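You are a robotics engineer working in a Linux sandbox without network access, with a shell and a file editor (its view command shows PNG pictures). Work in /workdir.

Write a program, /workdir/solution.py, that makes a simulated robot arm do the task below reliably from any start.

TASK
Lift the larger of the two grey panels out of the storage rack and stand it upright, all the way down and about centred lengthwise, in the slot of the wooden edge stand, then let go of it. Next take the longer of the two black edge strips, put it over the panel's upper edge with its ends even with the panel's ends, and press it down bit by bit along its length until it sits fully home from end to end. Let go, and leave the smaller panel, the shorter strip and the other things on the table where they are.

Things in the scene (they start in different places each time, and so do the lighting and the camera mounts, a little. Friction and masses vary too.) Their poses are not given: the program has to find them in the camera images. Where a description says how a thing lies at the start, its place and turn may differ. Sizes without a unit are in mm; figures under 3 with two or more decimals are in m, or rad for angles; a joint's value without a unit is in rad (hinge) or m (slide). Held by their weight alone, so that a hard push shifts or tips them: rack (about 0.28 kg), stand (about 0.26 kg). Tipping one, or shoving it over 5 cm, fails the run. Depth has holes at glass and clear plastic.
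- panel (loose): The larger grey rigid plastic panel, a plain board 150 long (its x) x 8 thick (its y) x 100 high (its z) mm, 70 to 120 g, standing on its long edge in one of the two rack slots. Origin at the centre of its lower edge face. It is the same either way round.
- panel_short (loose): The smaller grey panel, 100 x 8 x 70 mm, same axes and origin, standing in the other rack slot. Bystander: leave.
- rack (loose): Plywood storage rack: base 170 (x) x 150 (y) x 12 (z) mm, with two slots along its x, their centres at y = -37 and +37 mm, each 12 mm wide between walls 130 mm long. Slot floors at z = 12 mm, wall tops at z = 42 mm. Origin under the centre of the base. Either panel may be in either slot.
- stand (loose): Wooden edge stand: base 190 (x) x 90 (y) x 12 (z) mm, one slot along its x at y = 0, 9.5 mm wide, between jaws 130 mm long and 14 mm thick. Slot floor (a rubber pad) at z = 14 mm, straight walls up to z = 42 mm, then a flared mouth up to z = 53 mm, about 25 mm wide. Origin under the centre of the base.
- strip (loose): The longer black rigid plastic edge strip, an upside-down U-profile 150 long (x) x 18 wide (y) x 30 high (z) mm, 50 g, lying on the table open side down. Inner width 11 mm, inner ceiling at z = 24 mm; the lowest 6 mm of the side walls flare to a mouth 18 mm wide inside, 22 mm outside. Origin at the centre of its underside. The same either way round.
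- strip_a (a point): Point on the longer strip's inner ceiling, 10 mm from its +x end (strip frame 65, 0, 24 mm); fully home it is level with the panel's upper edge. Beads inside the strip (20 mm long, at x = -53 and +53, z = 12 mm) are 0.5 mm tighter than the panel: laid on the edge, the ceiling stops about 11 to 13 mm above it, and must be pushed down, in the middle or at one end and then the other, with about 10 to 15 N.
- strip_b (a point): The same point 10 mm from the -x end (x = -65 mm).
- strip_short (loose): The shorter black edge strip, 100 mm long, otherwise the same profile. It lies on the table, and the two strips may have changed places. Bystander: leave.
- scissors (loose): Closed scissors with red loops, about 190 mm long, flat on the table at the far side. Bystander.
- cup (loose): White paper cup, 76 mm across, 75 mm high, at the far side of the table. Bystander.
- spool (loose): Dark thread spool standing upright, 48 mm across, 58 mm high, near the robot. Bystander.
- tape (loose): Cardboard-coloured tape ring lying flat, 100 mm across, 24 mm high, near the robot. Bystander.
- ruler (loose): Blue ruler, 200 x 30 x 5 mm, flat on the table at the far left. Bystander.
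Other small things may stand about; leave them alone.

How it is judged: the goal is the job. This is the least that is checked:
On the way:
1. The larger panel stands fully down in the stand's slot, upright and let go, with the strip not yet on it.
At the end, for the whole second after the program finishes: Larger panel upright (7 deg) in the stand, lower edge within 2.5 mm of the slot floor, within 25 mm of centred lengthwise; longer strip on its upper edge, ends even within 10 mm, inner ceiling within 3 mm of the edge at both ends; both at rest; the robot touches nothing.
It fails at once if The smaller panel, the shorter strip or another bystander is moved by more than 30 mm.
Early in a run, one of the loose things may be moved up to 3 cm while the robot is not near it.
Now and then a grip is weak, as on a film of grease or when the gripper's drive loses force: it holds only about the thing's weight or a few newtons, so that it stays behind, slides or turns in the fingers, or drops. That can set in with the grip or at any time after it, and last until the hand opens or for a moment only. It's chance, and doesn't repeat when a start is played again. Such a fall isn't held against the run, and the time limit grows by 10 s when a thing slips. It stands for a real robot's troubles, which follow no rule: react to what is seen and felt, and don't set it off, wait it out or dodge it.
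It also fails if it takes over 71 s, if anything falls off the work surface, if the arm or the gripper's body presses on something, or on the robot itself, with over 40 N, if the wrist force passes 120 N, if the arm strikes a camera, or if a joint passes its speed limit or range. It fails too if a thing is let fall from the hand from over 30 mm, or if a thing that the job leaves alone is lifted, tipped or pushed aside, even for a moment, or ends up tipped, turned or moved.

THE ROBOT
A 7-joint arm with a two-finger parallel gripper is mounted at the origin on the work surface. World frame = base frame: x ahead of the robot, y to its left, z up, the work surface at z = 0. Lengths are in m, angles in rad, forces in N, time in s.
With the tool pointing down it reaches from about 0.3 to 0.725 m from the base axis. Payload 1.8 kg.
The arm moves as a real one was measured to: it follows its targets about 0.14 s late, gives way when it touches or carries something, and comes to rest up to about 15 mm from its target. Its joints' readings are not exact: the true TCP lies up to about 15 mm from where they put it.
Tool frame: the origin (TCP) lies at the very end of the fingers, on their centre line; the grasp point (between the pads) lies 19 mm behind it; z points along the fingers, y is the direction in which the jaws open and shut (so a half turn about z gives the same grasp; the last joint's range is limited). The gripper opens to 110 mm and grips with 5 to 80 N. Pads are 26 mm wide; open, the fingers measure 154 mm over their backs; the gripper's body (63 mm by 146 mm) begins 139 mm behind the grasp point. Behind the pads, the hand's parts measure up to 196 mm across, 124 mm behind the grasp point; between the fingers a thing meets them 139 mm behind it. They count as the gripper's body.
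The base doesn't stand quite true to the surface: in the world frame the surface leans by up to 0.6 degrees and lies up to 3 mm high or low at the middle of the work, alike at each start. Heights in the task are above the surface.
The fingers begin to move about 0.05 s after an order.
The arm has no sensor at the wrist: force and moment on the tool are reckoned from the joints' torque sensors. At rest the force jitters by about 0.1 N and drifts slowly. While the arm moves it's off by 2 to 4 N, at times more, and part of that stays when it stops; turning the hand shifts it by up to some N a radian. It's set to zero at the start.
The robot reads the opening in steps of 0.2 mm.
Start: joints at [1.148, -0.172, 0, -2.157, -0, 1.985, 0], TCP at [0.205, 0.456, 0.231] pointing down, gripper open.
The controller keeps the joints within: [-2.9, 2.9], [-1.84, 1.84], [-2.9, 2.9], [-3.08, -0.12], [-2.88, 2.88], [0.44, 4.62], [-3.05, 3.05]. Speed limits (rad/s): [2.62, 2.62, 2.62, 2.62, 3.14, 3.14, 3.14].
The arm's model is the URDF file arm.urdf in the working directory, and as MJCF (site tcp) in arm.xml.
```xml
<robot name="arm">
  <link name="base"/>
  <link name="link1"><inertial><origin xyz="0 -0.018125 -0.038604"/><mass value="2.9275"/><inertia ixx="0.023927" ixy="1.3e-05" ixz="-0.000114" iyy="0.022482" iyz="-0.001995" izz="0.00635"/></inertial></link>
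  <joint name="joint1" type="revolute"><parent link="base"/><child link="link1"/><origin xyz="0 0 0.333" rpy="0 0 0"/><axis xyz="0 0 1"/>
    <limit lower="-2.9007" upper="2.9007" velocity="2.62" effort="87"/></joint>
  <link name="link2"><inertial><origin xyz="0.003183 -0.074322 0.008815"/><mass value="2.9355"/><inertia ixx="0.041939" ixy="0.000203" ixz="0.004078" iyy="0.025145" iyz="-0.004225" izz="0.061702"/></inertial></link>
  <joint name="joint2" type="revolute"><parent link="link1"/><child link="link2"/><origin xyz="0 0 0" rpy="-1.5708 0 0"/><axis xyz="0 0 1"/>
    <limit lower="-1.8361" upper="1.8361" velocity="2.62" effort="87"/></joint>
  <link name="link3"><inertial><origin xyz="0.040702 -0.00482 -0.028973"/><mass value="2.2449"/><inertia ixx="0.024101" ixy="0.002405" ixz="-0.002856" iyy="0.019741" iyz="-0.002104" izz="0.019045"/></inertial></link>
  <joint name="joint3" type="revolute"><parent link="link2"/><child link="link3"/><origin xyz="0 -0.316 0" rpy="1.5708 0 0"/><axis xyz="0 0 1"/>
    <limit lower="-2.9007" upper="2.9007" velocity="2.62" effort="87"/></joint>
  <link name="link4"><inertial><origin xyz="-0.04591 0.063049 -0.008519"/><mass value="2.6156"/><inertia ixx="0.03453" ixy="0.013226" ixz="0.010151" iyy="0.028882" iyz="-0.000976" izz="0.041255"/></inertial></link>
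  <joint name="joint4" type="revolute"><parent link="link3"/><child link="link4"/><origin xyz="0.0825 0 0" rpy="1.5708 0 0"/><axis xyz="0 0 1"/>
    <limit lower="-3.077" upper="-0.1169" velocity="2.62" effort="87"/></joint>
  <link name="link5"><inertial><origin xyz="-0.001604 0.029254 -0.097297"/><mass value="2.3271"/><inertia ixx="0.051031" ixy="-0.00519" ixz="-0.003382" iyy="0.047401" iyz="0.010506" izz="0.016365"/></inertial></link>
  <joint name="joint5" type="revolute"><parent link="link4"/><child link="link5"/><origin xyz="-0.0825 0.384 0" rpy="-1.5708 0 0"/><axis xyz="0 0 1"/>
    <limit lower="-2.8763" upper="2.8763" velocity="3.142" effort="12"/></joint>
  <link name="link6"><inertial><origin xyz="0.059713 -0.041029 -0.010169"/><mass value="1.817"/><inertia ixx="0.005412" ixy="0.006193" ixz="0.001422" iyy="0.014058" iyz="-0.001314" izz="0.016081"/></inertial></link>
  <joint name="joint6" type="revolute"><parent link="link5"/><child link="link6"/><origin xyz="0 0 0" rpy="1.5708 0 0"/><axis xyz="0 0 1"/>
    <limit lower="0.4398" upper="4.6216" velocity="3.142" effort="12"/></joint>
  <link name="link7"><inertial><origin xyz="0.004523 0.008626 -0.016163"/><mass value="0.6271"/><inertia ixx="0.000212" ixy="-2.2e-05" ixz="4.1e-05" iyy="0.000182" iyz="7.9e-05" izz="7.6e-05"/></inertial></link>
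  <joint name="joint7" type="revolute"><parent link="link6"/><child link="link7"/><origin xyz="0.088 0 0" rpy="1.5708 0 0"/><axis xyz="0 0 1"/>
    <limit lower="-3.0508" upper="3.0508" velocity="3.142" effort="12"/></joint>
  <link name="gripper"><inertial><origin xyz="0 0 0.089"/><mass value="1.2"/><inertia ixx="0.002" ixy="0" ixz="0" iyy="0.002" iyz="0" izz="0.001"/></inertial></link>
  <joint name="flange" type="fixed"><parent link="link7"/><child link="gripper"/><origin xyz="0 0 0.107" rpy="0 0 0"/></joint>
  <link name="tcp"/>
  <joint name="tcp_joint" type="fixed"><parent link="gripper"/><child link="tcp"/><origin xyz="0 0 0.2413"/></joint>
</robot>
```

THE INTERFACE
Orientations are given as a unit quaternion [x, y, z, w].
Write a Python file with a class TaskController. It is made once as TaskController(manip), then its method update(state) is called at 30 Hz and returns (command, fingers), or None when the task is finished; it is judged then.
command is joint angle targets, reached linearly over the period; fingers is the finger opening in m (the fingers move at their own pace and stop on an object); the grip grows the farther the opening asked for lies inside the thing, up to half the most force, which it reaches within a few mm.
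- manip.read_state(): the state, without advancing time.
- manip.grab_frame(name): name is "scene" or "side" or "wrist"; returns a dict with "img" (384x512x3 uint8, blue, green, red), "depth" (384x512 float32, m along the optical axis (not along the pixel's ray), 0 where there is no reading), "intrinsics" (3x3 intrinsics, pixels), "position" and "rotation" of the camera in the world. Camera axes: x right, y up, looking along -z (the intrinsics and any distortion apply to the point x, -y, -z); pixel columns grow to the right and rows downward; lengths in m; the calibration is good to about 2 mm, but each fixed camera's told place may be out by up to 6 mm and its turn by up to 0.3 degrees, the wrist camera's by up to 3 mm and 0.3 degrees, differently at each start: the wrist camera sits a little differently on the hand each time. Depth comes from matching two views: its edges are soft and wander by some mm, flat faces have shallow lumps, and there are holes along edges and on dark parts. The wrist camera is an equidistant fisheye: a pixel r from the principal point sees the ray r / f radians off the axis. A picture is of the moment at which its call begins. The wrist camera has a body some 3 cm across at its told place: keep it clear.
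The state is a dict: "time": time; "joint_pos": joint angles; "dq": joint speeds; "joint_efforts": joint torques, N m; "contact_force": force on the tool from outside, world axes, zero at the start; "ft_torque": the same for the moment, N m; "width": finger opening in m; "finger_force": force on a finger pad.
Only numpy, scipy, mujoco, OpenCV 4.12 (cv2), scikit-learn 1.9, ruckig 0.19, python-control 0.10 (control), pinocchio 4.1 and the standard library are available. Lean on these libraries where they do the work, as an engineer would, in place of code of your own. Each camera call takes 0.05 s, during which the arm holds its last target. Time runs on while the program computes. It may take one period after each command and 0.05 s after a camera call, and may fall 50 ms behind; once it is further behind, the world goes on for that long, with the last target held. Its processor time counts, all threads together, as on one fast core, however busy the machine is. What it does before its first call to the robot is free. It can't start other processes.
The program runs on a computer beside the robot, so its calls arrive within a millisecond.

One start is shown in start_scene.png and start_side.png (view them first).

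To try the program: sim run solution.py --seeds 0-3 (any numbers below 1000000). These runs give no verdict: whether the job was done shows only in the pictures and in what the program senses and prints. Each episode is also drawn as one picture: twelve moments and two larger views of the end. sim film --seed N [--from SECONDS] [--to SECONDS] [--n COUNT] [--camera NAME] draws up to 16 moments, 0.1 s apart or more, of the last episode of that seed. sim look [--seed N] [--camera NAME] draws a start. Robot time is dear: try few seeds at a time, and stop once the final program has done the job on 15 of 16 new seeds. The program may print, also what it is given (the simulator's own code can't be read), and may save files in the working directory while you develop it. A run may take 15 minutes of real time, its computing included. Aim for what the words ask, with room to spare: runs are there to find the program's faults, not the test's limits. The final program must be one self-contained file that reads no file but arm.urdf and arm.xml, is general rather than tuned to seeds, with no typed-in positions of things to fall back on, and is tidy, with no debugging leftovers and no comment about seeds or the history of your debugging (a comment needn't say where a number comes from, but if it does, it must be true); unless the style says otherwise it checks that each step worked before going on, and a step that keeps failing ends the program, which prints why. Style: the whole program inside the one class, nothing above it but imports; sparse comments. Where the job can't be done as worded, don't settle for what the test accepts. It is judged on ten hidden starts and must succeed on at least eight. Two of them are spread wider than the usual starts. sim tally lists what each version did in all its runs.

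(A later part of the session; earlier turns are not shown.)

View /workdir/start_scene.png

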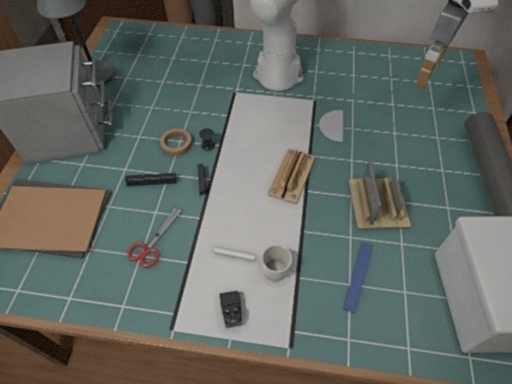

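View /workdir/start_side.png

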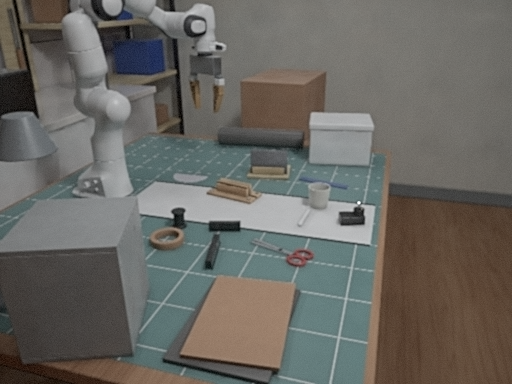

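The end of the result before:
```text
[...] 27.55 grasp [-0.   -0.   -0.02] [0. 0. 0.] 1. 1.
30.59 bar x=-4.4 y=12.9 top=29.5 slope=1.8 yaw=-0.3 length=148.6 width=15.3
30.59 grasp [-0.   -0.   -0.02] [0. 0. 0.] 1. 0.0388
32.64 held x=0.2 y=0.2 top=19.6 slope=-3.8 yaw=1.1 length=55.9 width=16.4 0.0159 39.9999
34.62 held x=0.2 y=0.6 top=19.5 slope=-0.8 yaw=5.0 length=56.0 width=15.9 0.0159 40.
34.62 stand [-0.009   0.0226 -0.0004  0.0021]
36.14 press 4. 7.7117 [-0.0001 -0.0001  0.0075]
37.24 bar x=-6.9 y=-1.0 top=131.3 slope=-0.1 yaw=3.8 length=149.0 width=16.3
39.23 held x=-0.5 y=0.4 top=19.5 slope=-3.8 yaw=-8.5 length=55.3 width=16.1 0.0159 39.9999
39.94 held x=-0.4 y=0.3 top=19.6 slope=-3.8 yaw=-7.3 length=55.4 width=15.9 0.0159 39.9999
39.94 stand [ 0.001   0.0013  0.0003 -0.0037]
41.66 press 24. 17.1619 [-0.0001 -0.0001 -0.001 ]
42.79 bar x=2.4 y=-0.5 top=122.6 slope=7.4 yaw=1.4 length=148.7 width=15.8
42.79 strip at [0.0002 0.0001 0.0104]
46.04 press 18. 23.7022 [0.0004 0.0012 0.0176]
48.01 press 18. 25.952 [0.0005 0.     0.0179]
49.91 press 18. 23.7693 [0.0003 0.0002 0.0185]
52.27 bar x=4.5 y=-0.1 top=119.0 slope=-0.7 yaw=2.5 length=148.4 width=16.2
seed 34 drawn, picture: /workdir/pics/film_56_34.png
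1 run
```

```bash
cd /workdir; cat solution.py; awk 'length>105' solution.py | wc -l; python -m pyflakes solution.py
```

```text
from types import SimpleNamespace

import cv2
import mujoco
import numpy as np
from scipy.optimize import least_squares
from scipy.spatial.transform import Rotation


class TaskController:
    """Stands the large panel in the edge stand and presses the long strip onto it.

    The scene camera finds things roughly; the wrist camera then measures them from close by,
    in the frame of the joint readings, so that the readings' errors cancel. Steps are
    generators that yield once per control period. A pose is (x, y, z, yaw, nx, ny), with n
    the surface's normal.
    """

    class Failed(Exception):
        pass

    DT = 1 / 30
    TRIES = 4
    SPEED_LIMITS = np.array([2.62, 2.62, 2.62, 2.62, 3.14, 3.14, 3.14])
    LOOK_OPENING = 0.06
    JAW_PLAY = 0.016
    LENGTH = 0.150
    PANEL_HEIGHT = 0.100
    PANEL_WIDTH = 0.008
    SLOT_FLOOR = 0.014
    STRIP_HEIGHT = 0.030
    STRIP_WIDTH = 0.018
    STRIP_ROOF = 0.006
    CARRY = 0.107  # the carried panel's lower edge: 25 mm over the small panel in the rack
    PANEL_GRIP = 0.050
    STRIP_GRIP = 0.020

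    # The arm's response, fitted to recorded motion: per joint, and at the flange (shift, turn).
    STIFFNESS = [45, 30, 52, 27, 33, 25, 10], [400, 14]
    DAMPING = [5.5, 7, 8, 6, 3.2, 2.1, 1], [36, 1.9]
    FRICTION = 0.8 * np.array([1.5, 1.1, 0.7, 0.95, 0.7, 0.35, 0.3])

    # Boxes round the hand in mm: (x, height over the fingertips, half sizes in x, y and z).
    HAND = np.array([(0, 12, 13, 28, 12), (0, 36, 13, 40, 12), (0, 103, 20, 68, 55),
                     (0, 200, 32, 73, 45), (80, 230, 30, 45, 30), (0, 350, 60, 60, 105)]) / 1000

    # Height patterns in mm: patches (x, y, half length, half width, lowest, highest), mirrored.
    PATTERNS = {
        "rack": [(0, 37, 56, 12, 28, 125), (0, 0, 80, 8, 6, 22), (0, 66, 80, 6, 6, 22),
                 (0, 88, 80, 6, -9, 6), (100, 0, 6, 70, -9, 6)],
        "stand": [(32, 0, 28, 16, 22, 60), (0, 34, 88, 6, 6, 20), (82, 0, 8, 40, 6, 20),
                  (0, 56, 88, 6, -9, 6), (108, 0, 6, 40, -9, 6)],
        "strip": [(0, 0, 44, 6, 19, 37), (60, 0, 12, 6, 19, 37), (0, 24, 72, 6, -9, 11),
                  (92, 0, 6, 10, -9, 14)],
    }

    def __init__(self, manip):
        cv2.setNumThreads(1)
        self.manip = manip
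        self.model = mujoco.MjModel.from_xml_path("arm.xml")
        self.model.opt.gravity[:] = 0
        self.data = mujoco.MjData(self.model)
        self.rays = {}
        self.camera_shift = 0.0
        self.integral = np.zeros(7)
        self.push = 0.0
        self.opening = self.LOOK_OPENING
        self.job = self.run()

    def update(self, state):
        self.state = state
        try:
            next(self.job)
        except StopIteration:
            print("done")
            return None
        except self.Failed as reason:
            print(f"giving up: {reason}")
            return None
        return self.servo(), self.opening

    # ---- kinematics and motion ----

    def fk(self, q):
        self.data.qpos[:] = q
        mujoco.mj_kinematics(self.model, self.data)
        mujoco.mj_comPos(self.model, self.data)
        return self.data.site_xpos[0].copy(), self.data.site_xmat[0].reshape(3, 3).copy()

    def jacobian(self, point):
        jac = np.zeros((6, 7))
        mujoco.mj_jac(self.model, self.data, jac[:3], jac[3:], point, self.model.nbody - 1)
        return jac

    def ik(self, pose, q):
        goal, q = self.axes(pose) * [1, -1, -1], q.copy()
        for _ in range(40):
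            p, rot = self.fk(q)
            error = np.r_[pose[:3] - p, Rotation.from_matrix(goal @ rot.T).as_rotvec()]
            if np.abs(error).max() < 1e-5:
                break
            jac = self.jacobian(p)
            jac[:, 2] = 0
            step = jac.T @ np.linalg.solve(jac @ jac.T + 1e-4 * np.eye(6), error)
            q += step / max(1, np.abs(step).max() / 0.3)
        low, high = self.model.jnt_range.T
        if np.any(q < low + 0.1) or np.any(q > high - 0.1) or np.abs(error).max() > 0.005:
            raise self.Failed("a pose is out of the arm's reach")
        return q

    @staticmethod
    def axes(pose):
        z = np.array([pose[4], pose[5], np.sqrt(1 - pose[4] ** 2 - pose[5] ** 2)])
        x = np.array([np.cos(pose[3]), np.sin(pose[3]), 0])
        x = x - z * (x @ z)
        x /= np.linalg.norm(x)
        return np.c_[x, np.cross(z, x), z]

    def shifted(self, pose, x=0.0, y=0.0, z=0.0, yaw=0.0):
        return pose + np.r_[self.axes(pose) @ [x, y, z], yaw, 0, 0]

    def tilted(self, pose, roll=0.0, pitch=0.0):
        axes = self.axes(pose) @ Rotation.from_euler("xy", [roll, pitch]).as_matrix()
        heading = axes[:, 0] - axes[:, 2] * axes[2, 0] / axes[2, 2]
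        turn = (np.arctan2(heading[1], heading[0]) - pose[3] + np.pi) % (2 * np.pi) - np.pi
        return np.r_[pose[:3], pose[3] + turn, axes[:2, 2]]

    @staticmethod
    def raised(pose, height):
        return pose + [0, 0, height, 0, 0, 0]

    def grounded(self, pose):
        """The pose dropped onto the work surface as it was last seen."""
        z = self.ground[2] - (pose[:2] - self.ground[:2]) @ self.ground[4:]
        return np.r_[pose[:2], z, pose[3], self.ground[4:]]

    def holding_at(self, held, pose):
        """The hand's pose that brings the middle of the held thing's top face to this pose."""
        hand = self.tilted(pose, pitch=np.clip(np.arctan(held.slope), -0.5, 0.5))
        return self.shifted(hand, x=-held.x, z=-held.top)

    def relative(self, pose, frame):
        return (pose[:3] - frame[:3]) @ self.axes(frame)

    def offset_from(self, pose):
        return self.relative(self.fk(self.state["joint_pos"])[0], pose)

    def aim(self, pose):
        self.pose, self.q_ref = pose, self.ik(pose, self.q_ref)

    def servo(self):
        """Joint targets that make the soft arm follow the reference, and push down if asked."""
        q, dq = self.state["joint_pos"], self.state["dq"]
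        self.recent = [self.q_ref, *self.recent[:3]]
        q0, q1, q2, q3 = self.recent
        speed, accel = (q0 - q2) / (2 * self.DT), (q0 - 2 * q1 + q2) / self.DT ** 2
        # The readings answer to the reference of nearly three periods ago.
        error, lag = 0.3 * q2 + 0.7 * q3 - q, (q2 - q3) / self.DT - dq
        self.integral += 11 * self.DT * np.clip(error, -0.006, 0.006)
        self.integral = np.clip(self.integral, -0.03, 0.03)
        tip = self.jacobian(self.fk(q)[0])
        flange = self.jacobian(self.data.xpos[-1])
        stiffness, damping = (np.diag(joint) + flange.T @ np.diag(np.repeat(hand, 3)) @ flange
                              for joint, hand in (self.STIFFNESS, self.DAMPING))
        self.data.qvel[:], self.data.qacc[:] = 0, accel + 16 * lag
        mujoco.mj_inverse(self.model, self.data)
        torque = (self.data.qfrc_inverse + damping @ speed - tip[2] * self.push
                  + self.FRICTION * np.tanh(speed / 0.008 + error / 0.0015))
        extra = 1.7 * error + 0.04 * lag + self.integral + np.linalg.solve(stiffness, torque)
        low, high = self.model.jnt_range.T
        return np.clip(q1 + np.clip(extra, -0.35, 0.35), low + 0.03, high - 0.03)

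    def move(self, *poses):
        """Minimum-jerk moves through the poses, each begun shortly before the last one ends."""
        start, steps = self.pose, np.diff([self.pose, *poses], axis=0)
        joints = [self.q_ref]
        for pose, step in zip(poses, steps):
            joints.append(self.ik(pose, self.ik(pose - step / 2, joints[-1])))
        way = np.linalg.norm(steps[:, :3], axis=1)
        turn = (np.abs(np.diff(joints, axis=0)) / self.SPEED_LIMITS).max(axis=1)
        spans = np.max([way / 0.33, 1.35 * np.cbrt(way), turn / 0.3, 1.1 * np.cbrt(turn)], axis=0)
        spans = np.maximum(spans, 0.2)
        begins = np.r_[0, np.cumsum(spans[:-1] - 0.35 * np.minimum(spans[:-1], spans[1:]))]
        for t in np.arange(self.DT, begins[-1] + spans[-1] + self.DT, self.DT):
            u = np.clip((t - begins) / spans, 0, 1)
            self.aim(start + (10 * u ** 3 - 15 * u ** 4 + 6 * u ** 5) @ steps)
            yield

    def settle(self, tolerance=0.001, patience=0.8):
        yield from self.wait(0.07)
        for _ in range(round(patience / self.DT)):
            yield
            if (np.linalg.norm(self.offset_from(self.pose)) < tolerance
                    and np.abs(self.state["dq"]).max() < 0.06):
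                return

    def wait(self, seconds):
        for _ in range(round(seconds / self.DT)):
            yield

    def force_zero(self):
        readings = []
        for _ in range(3):
            yield
            readings.append(self.state["contact_force"][2])
        return np.mean(readings)

    def descend(self, goal, speed, zero, limit=5.0):
        """Move straight to goal; stop and return True on meeting something."""
        start = self.pose
        way = np.linalg.norm(goal[:3] - start[:3]) + 1e-6
        done, rate, felt = 0.0, 0.0, 0
        while done < way:
            rate = min(speed, rate + 0.6 * self.DT, np.sqrt(0.8 * (way - done)) + 0.005)
            done = min(way, done + rate * self.DT)
            self.aim(start + (goal - start) * done / way)
            yield
            felt = felt + 1 if self.state["contact_force"][2] - zero > limit else 0
            if felt >= 2:
                self.rest()
                return True
        return False

    def rest(self):
        """Take the height the hand has come to as the reference."""
        self.aim(self.raised(self.pose, self.fk(self.state["joint_pos"])[0][2] - self.pose[2]))
        self.recent = [self.q_ref] * 4

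    def press(self, force, zero, floor):
        """Sink slowly to pose floor, or until the hand has pushed with this force for a moment."""
        held = 0
        for _ in range(round(3 / self.DT)):
            felt = self.state["contact_force"][2] - zero
            self.push += 0.3 * (0.8 * np.clip(felt, 0, force) - self.push)
            left = (self.pose - floor)[2]
            if felt < force and left > 0:
                self.aim(self.raised(self.pose, -0.02 * self.DT))
            held = held + 1 if felt > 0.9 * force or left <= 0 else 0
            if held >= 4:
                break
            yield
        self.rest()
        for push in np.linspace(self.push, 0, 4)[1:]:
            self.push = push
            yield

    def fingers(self, opening):
        self.opening = opening
        widths = []
        for _ in range(round(1 / self.DT)):
            yield
            widths.append(self.state["width"])
            if abs(widths[-1] - opening) < 0.002 or (len(widths) > 4 and np.ptp(widths[-3:]) < 0.0003):
                return

    # ---- perception ----

    def cloud(self, camera):
        frame = self.manip.grab_frame(camera)
        if camera not in self.rays:
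            k = frame["intrinsics"]
            row, col = np.indices(frame["depth"].shape)
            x, y = (col - k[0, 2]) / k[0, 0], (row - k[1, 2]) / k[1, 1]
            angle = np.hypot(x, y) + 1e-9
            scale = np.tan(angle) / angle if camera == "wrist" else 1
            self.rays[camera] = np.dstack([x * scale, -y * scale, -np.ones_like(x)]).astype("f4")
        depth = np.where(frame["depth"] > 0, frame["depth"], np.nan).astype("f4")
        return SimpleNamespace(points=self.rays[camera] * depth[..., None], eye=np.array(frame["position"]),
                               rot=Rotation.from_quat(frame["rotation"]).as_matrix())

    @staticmethod
    def seen_from(view, origin, axes):
        """The view's points and its camera's place in another frame."""
        eye = (view.eye - origin) @ axes
        points = view.points.reshape(-1, 3) @ (view.rot.T @ axes).astype("f4") + eye.astype("f4")
        return points.reshape(view.points.shape), eye

    def wrist_view(self):
        self.state = self.manip.read_state()
        tcp, rot = self.fk(self.state["joint_pos"])
        view = self.cloud("wrist")
        view.eye = view.eye + rot[:, 1] * self.camera_shift
        view.in_hand, view.eye_in_hand = self.seen_from(view, tcp, rot * [1, -1, -1])
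        x, y, z = np.moveaxis(view.in_hand, -1, 0)
        hand = (z > 0.1) | ((z > -0.004) & (np.abs(x) < 0.018) & (np.abs(y) < 0.11)
                            & (np.abs(y) > self.state["width"] / 2 - 0.002))
        view.free = cv2.dilate(hand.astype("u1"), np.ones((9, 9), "u1")) == 0
        return view

    def calibrate_hand(self):
        """Measure the wrist camera's sideways mounting error on the open fingers' faces."""
        x, y, z = self.wrist_view().in_hand.reshape(-1, 3).T
        half, along = self.state["width"] / 2, (z > 0.01) & (z < 0.07)
        inner = [y[along & (np.abs(x) < 0.007) & (np.abs(y - side * half) < 0.007)] for side in (-1, 1)]
        if min(map(len, inner)) > 50:
            self.camera_shift = np.mean([np.median(face) for face in inner])

    def on_surface(self, view, pose):
        """The pose dropped onto the work surface as this view sees it."""
        points = view.points[::4, ::4].reshape(-1, 3) @ view.rot.T + view.eye - [*pose[:2], 0]
        points = points[(np.hypot(points[:, 0], points[:, 1]) < 0.35) & (np.abs(points[:, 2]) < 0.03)]
        if len(points) < 300:
            raise self.Failed("the work surface is not in view")
        design, z = np.c_[points[:, :2], np.ones(len(points))], points[:, 2]
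        miss = z - np.median(z)
        for band in (0.007, 0.005, 0.003, 0.0025):
            near = np.abs(miss) < band
            plane = np.linalg.lstsq(design[near], z[near], rcond=None)[0]
            miss = z - design @ plane
        self.ground = np.r_[pose[:2], plane[2], pose[3], -plane[:2]]
        return self.ground

    def match(self, points, name, radius, yaws, cell=0.004):
        """Best place (x, y, yaw) for a height pattern within radius of the origin, or None."""
        size = 2 * round((radius + 0.12) / cell) + 1
        points = points[np.abs(points[:, :2]).max(axis=1) < radius + 0.118]
        allowed = (np.hypot(*(np.indices((size, size)) - size // 2)) * cell < radius).astype("u1")
        col, row = np.round(points[:, :2].T / cell).astype(int) + size // 2
        patches = {(sx * x, sy * y, *rest) for x, y, *rest in self.PATTERNS[name]
                   for sx in (-1, 1) for sy in (-1, 1)}
        counts = {}
        for low, high in {patch[4:] for patch in patches} | {(-9, 125)}:
            inside = (points[:, 2] > low / 1000) & (points[:, 2] < high / 1000)
            counts[low, high] = np.bincount((row * size + col)[inside], minlength=size * size
                                            ).reshape(size, size).astype("f4")
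        found = []
        for yaw in yaws:
            warp = cv2.getRotationMatrix2D((size // 2, size // 2), np.degrees(yaw), 1)
            turned = {band: cv2.warpAffine(grid, warp, (size, size)) for band, grid in counts.items()}
            score = np.ones((size, size), "f4")
            for *box, low, high in patches:
                x, y, half_x, half_y = (int(value / 1000 / cell) for value in box)
< truncated lines 333-410 >
...points[..., 1]) < 0.19))
        whole = cv2.morphologyEx(inside.astype("u1"), cv2.MORPH_CLOSE, np.ones((5, 5), "u1"))
        count, labels, stats, _ = cv2.connectedComponentsWithStats(whole)
        bars = [self.fit_bar(points[inside & (labels == i)].astype(float), eye)
                for i in range(1, count) if stats[i, cv2.CC_STAT_AREA] > 250]
        bars = [bar for bar in bars if 0.115 < bar.length < 0.165 and bar.width < 0.028
                and np.hypot(bar.x, bar.y) < 0.11]
        if not bars:
            return None
        bar = min(bars, key=lambda bar: np.hypot(bar.x, bar.y))
        bar.pose = self.shifted(ground, bar.x, bar.y, bar.top, bar.yaw)
        other = view.free & (points[..., 2] > 0.008) & (np.abs(points[..., :2]).max(axis=-1) < 0.2)
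        other = cv2.erode(other.astype("u1"), np.ones((3, 3), "u1")) > 0
        other = points[::2, ::2][other[::2, ::2]] @ self.axes(ground).T + ground[:3]
        bar.neighbours = other[np.abs((other - bar.pose[:3]) @ self.axes(bar.pose)[:, 1]) > 0.02]
        return bar

    def find_stand(self, view, near):
        """The pose of the stand's underside, from the outline of its base."""
        ground = self.on_surface(view, near)
        points, eye = self.seen_from(view, ground[:3], self.axes(ground))
        hidden = cv2.dilate((points[..., 2] > 0.06).astype("u1"), np.ones((9, 9), "u1")) > 0
        points = points[view.free & ~hidden]
        start = self.match(points[::3], "stand", 0.06, np.radians(np.arange(-24, 25, 4)))
        if start is None:
            return None
        rim = points[np.abs(points[:, 2] - 0.006) < 0.002].astype(float)
        rim = (eye + (rim - eye) * ((0.012 - eye[2]) / (rim[:, 2] - eye[2]))[:, None])[:, :2]

        def outside(fit, rim):
            c, s = np.cos(fit[2]), np.sin(fit[2])
            return (np.abs((rim - fit[:2]) @ [[c, -s], [s, c]]) - [0.095, 0.045]).max(axis=1)

        rim = rim[np.abs(outside(start, rim)) < 0.012]
        if len(rim) < 100:
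            return None
        fit = least_squares(outside, start, args=(rim,), loss="cauchy", f_scale=0.0015).x
        return self.shifted(ground, fit[0], fit[1], yaw=fit[2])

    def find_held(self, view):
        """Where the held thing's top face has its middle, relative to the fingertips."""
        x, y, z = np.moveaxis(view.in_hand, -1, 0)
        ahead = (x > 0.02) & (x < 0.13) & (np.abs(y) < 0.013) & (z > -0.02) & (z < 0.09)
        if ahead.sum() < 150 or self.state["width"] < 0.004:
            return None
        bar = self.fit_bar(view.in_hand[ahead].astype(float), view.eye_in_hand)
        back = (self.LENGTH / np.hypot(1, bar.slope) - bar.length) / 2
        bar.x, bar.top = bar.x - back, bar.top - back * bar.slope
        return bar

    # ---- steps ----

    def travel(self, goal):
        """Go to a pose with an empty hand, keeping the fingers above everything on the way."""
        self.opening = self.LOOK_OPENING
        height = max(self.ground[2] + 0.17, goal[2])
        up, over = (self.raised(pose, height - pose[2]) for pose in (self.pose, goal))
        way = [up] if self.pose[2] < height - 0.02 else []
        yield from self.move(*way, *([over, goal] if goal[2] < height - 0.005 else [goal]))

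    def inspect(self, near, low, high):
        """Measure a panel or strip with the wrist camera, moving squarely over it if need be."""
        for _ in range(self.TRIES):
            yield from self.settle(0.003)
            bar = self.find_bar(self.wrist_view(), near, low, high)
            if bar is None:
                return None
            x, y, _ = self.relative(bar.pose, self.pose)
            turn = bar.pose[3] - self.pose[3]
            if abs(x - 0.04) < 0.03 and abs(y) < 0.02 and abs(turn) < 0.2:
                return bar if abs(bar.length - self.LENGTH) < 0.012 else None
            near = bar.pose
            yield from self.move(self.shifted(self.pose, x=x - 0.04, y=y, yaw=turn))
        return None

    def pick(self, bar, grasp, thickness):
        """Grip a thing and raise it a little; True if it came along firmly, else it is let go."""
        depth = (bar.pose - grasp)[2]
        lean = np.linalg.norm(grasp[4:] - bar.pose[4:])
        self.opening = thickness + self.JAW_PLAY + 0.02 * lean
        yield from self.move(self.shifted(grasp, z=depth + 0.014))
        yield from self.settle(0.0015)
        zero = yield from self.force_zero()
        if not (yield from self.descend(grasp, 0.12, zero, limit=7)):
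            yield from self.settle()
            yield from self.fingers(0)
            if abs(self.state["width"] - thickness) < 0.005 and self.state["finger_force"] > 15:
                yield from self.move(self.raised(grasp, 0.018))
                yield from self.wait(0.1)
                held = self.find_held(self.wrist_view())
                if (held and abs(held.top - depth) < 0.003 + 0.01 * lean and abs(held.slope) < 0.07
                        and self.state["finger_force"] > 15):
                    return True
                yield from self.descend(grasp, 0.06, zero)
        print("the grip did not hold; letting go to try again")
        yield from self.let_go(bar.pose)
        return False

    def let_go(self, top):
        """Open, and back off to where the wrist camera sees the thing whose top is given."""
        yield from self.fingers(self.state["width"] + self.JAW_PLAY + 0.004)
        clear = self.shifted(self.pose, z=(top - self.pose)[2] + 0.025)
        yield from self.move(clear, self.shifted(clear, x=-0.04, z=0.02))
        self.opening = self.LOOK_OPENING

    def carry(self, goal):
        """Lift the held thing to the goal's height, then take it across."""
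        yield from self.move(self.raised(self.pose, max(0, (goal - self.pose)[2])), goal)
        yield from self.settle(0.004)

    def insert_panel(self, stand):
        """Carry the held panel over the slot and lower it in; returns the stand's pose."""
        height = self.CARRY + self.PANEL_HEIGHT - self.PANEL_GRIP
        stand = self.grounded(stand)
        yield from self.carry(self.shifted(stand, z=height + max(0, self.ground[2] - stand[2])))
        for _ in range(self.TRIES):
            view = self.wrist_view()
            held = self.find_held(view)
            if held is None:
                print("the panel has dropped")
                yield from self.fingers(self.LOOK_OPENING)
                return stand
            stand = self.find_stand(view, stand)
            if stand is None:
                raise self.Failed("the stand is not where the scene camera saw it")
            if np.hypot(*self.offset_from(stand)[:2]) < 0.03 and abs(stand[3] - self.pose[3]) < 0.2:
                break
            yield from self.carry(self.shifted(stand, z=height))
        else:
            raise self.Failed("the hand could not be lined up with the stand")
        top = self.shifted(stand, z=self.SLOT_FLOOR + self.PANEL_HEIGHT)
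        mouth, near, beyond = (self.holding_at(held, self.shifted(top, z=z))
                               for z in (0.05, 0.004, -0.008))
        yield from self.move(mouth)
        yield from self.settle(0.0015)
        zero = yield from self.force_zero()
        yield from self.descend(near, 0.07, zero)
        yield from self.press(7, zero, beyond)
        yield from self.let_go(top)
        return stand

    def stand_panel(self, rack, stand):
        """Move the large panel from the rack to the stand; returns it as measured there."""
        near = None
        for attempt in range(self.TRIES + 1):
            panel = None if near is None else (yield from self.inspect(near, 0.095, 0.16))
            if panel is None:
                yield from self.travel(self.shifted(rack, x=-0.08, z=0.19))
                panel = yield from self.inspect(rack, 0.095, 0.16)
            if panel is None:
                raise self.Failed("the large panel is standing neither in the rack nor in the stand")
            if np.hypot(*self.relative(panel.pose, stand)[:2]) < 0.04:
                panel.stand = self.find_stand(self.wrist_view(), stand)
                if panel.stand is not None and self.is_seated(panel):
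                    return panel
            near, grasp = panel.pose, self.shifted(panel.pose, z=-self.PANEL_GRIP)
            if attempt < self.TRIES and (yield from self.pick(panel, grasp, self.PANEL_WIDTH)):
                near = stand = yield from self.insert_panel(stand)
        raise self.Failed("the panel could not be stood in the slot")

    def is_seated(self, panel):
        x, y, _ = self.relative(panel.pose, panel.stand)
        return (abs(x) < 0.01 and abs(y) < 0.009 and abs(panel.slope) < 0.02
                and abs(panel.top - self.SLOT_FLOOR - self.PANEL_HEIGHT) < 0.003)

    def fetch_strip(self, near):
        """Find the long strip on the table and pick it up; near is its rough pose, if known."""
        strip = None
        for _ in range(self.TRIES + 1):
            if near is None:
                yield from self.travel(self.start)
                near, = self.survey("strip")
                if near is None:
                    raise self.Failed("the long strip is not standing on the table")
            if strip is None:
                near = self.shifted(self.grounded(near), z=self.STRIP_HEIGHT)
                grasp = self.roomy_grasp(near, np.empty((0, 3)), (-np.pi, 0, np.pi))
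                near[3] = grasp[3]
                x = self.relative(near, grasp)[0]
                yield from self.travel(self.shifted(grasp, x=x - 0.04, z=0.095))
            strip = yield from self.inspect(near, 0.0255, 0.04)
            near = strip and strip.pose
            if strip:
                grasp = self.roomy_grasp(strip.pose, strip.neighbours, (0,))
                if (yield from self.pick(strip, grasp, self.STRIP_WIDTH)):
                    return
        raise self.Failed("the long strip could not be found upright and picked up")

    def lay_strip(self, panel):
        """Set the held strip on the panel's edge and start it while the jaws keep it square."""
        yield from self.carry(self.shifted(panel.pose, z=0.036))
        view = self.wrist_view()
        held = self.find_held(view)
        if held is None:
            print("the strip has dropped")
            yield from self.fingers(self.LOOK_OPENING)
            return
        # The strip hides the panel, so the stand's base must show whether it has been moved.
        stand = self.find_stand(view, panel.stand)
        if stand is None:
            raise self.Failed("the stand is no longer where it was")
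        turn = stand[3] - panel.stand[3]
        if np.hypot(*self.relative(stand, panel.stand)[:2]) > 0.003 or abs(turn) > 0.035:
            print("the stand has been moved; following it")
            place = self.relative(panel.pose, panel.stand)
            panel.pose = self.shifted(stand, *place, yaw=panel.pose[3] - panel.stand[3])
            panel.stand = stand
        home = self.shifted(panel.pose, z=self.STRIP_ROOF)
        mouth, near, started = (self.holding_at(held, self.shifted(home, z=z))
                                for z in (0.03, 0.015, 0.005))
        yield from self.move(mouth)
        yield from self.settle()
        zero = yield from self.force_zero()
        blocked = yield from self.descend(near, 0.04, zero)
        yield from self.press(5 if blocked else 24, zero, started)
        yield from self.let_go(self.shifted(home, z=0.012))

    def press_strip(self, strip, places, force):
        """Press the strip down at these places along it, the closed fingertips lying across it."""
        self.opening = 0
        turn = np.copysign(np.pi / 2, np.arctan2(strip.pose[1], strip.pose[0]) - strip.pose[3])
        via = self.shifted(strip.pose, x=places[0], z=0.025, yaw=turn)
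        for x in places:
            over = self.shifted(strip.pose, x=x, z=0.007 + 0.065 * abs(strip.slope), yaw=turn)
            yield from self.move(via, over)
            yield from self.settle(0.0015)
            zero = yield from self.force_zero()
            yield from self.press(force, zero, self.raised(over, -0.03))
            via = over
        yield from self.move(self.raised(via, 0.02), self.shifted(strip.pose, x=-0.04, z=0.045))
        yield from self.fingers(self.LOOK_OPENING)

    def fit_strip(self, panel, near):
        """Put the long strip on the panel and press it until both its ends are seen to be home."""
        yield from self.fetch_strip(near)
        yield from self.lay_strip(panel)
        passes = 0
        for attempt in range(self.TRIES + 1):
            top = yield from self.inspect(panel.pose, 0.105, 0.16)
            if top is None:
                raise self.Failed("the panel is no longer seen in the stand")
            shift, _, height = self.relative(top.pose, panel.pose)
            gap = height - self.STRIP_ROOF + 0.065 * abs(top.slope - panel.slope)
            bare = top.width < 0.012
            if passes and gap < 0.0015 and not bare:
                if abs(shift) > 0.008:
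                    raise self.Failed(f"the strip is home, but {shift * 1000:.0f} mm off lengthwise")
                print(f"strip home: gap {gap * 1000:.1f} mm, ends off by {shift * 1000:.1f} mm")
                return
            if attempt == self.TRIES:
                break
            if bare:
                panel.pose = top.pose
                panel.stand = self.find_stand(self.wrist_view(), panel.stand)
                if panel.stand is None:
                    raise self.Failed("the stand is no longer where it was")
                yield from self.fetch_strip(None)
                yield from self.lay_strip(panel)
            elif height > 0.017 and (abs(shift) > 0.005 or gap > 0.018):
                grasp = self.shifted(top.pose, z=-self.STRIP_GRIP)
                if (yield from self.pick(top, grasp, self.STRIP_WIDTH)):
                    yield from self.lay_strip(panel)
            else:
                # Pressing one end of a strip that still rides high would make it creep lengthwise.
                places = [0] * int(gap > 0.008) + [0.052, 0, -0.052]
                yield from self.press_strip(top, places, 18 + 4 * passes)
                passes += 1
        raise self.Failed("the strip could not be pressed home")

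    def run(self):
        self.q_ref = np.array(self.state["joint_pos"])
        self.recent = [self.q_ref] * 4
        tcp, rot = self.fk(self.q_ref)
        self.start = self.pose = np.r_[tcp, np.arctan2(rot[1, 0], rot[0, 0]), 0, 0]
        self.calibrate_hand()
        for _ in range(self.TRIES):
            rack, stand, strip = self.survey("rack", "stand", "strip")
            if rack is not None and stand is not None:
                break
        else:
            raise self.Failed("the scene camera does not show the rack and the stand")
        panel = yield from self.stand_panel(rack, stand)
        yield from self.fit_strip(panel, strip)
2
```

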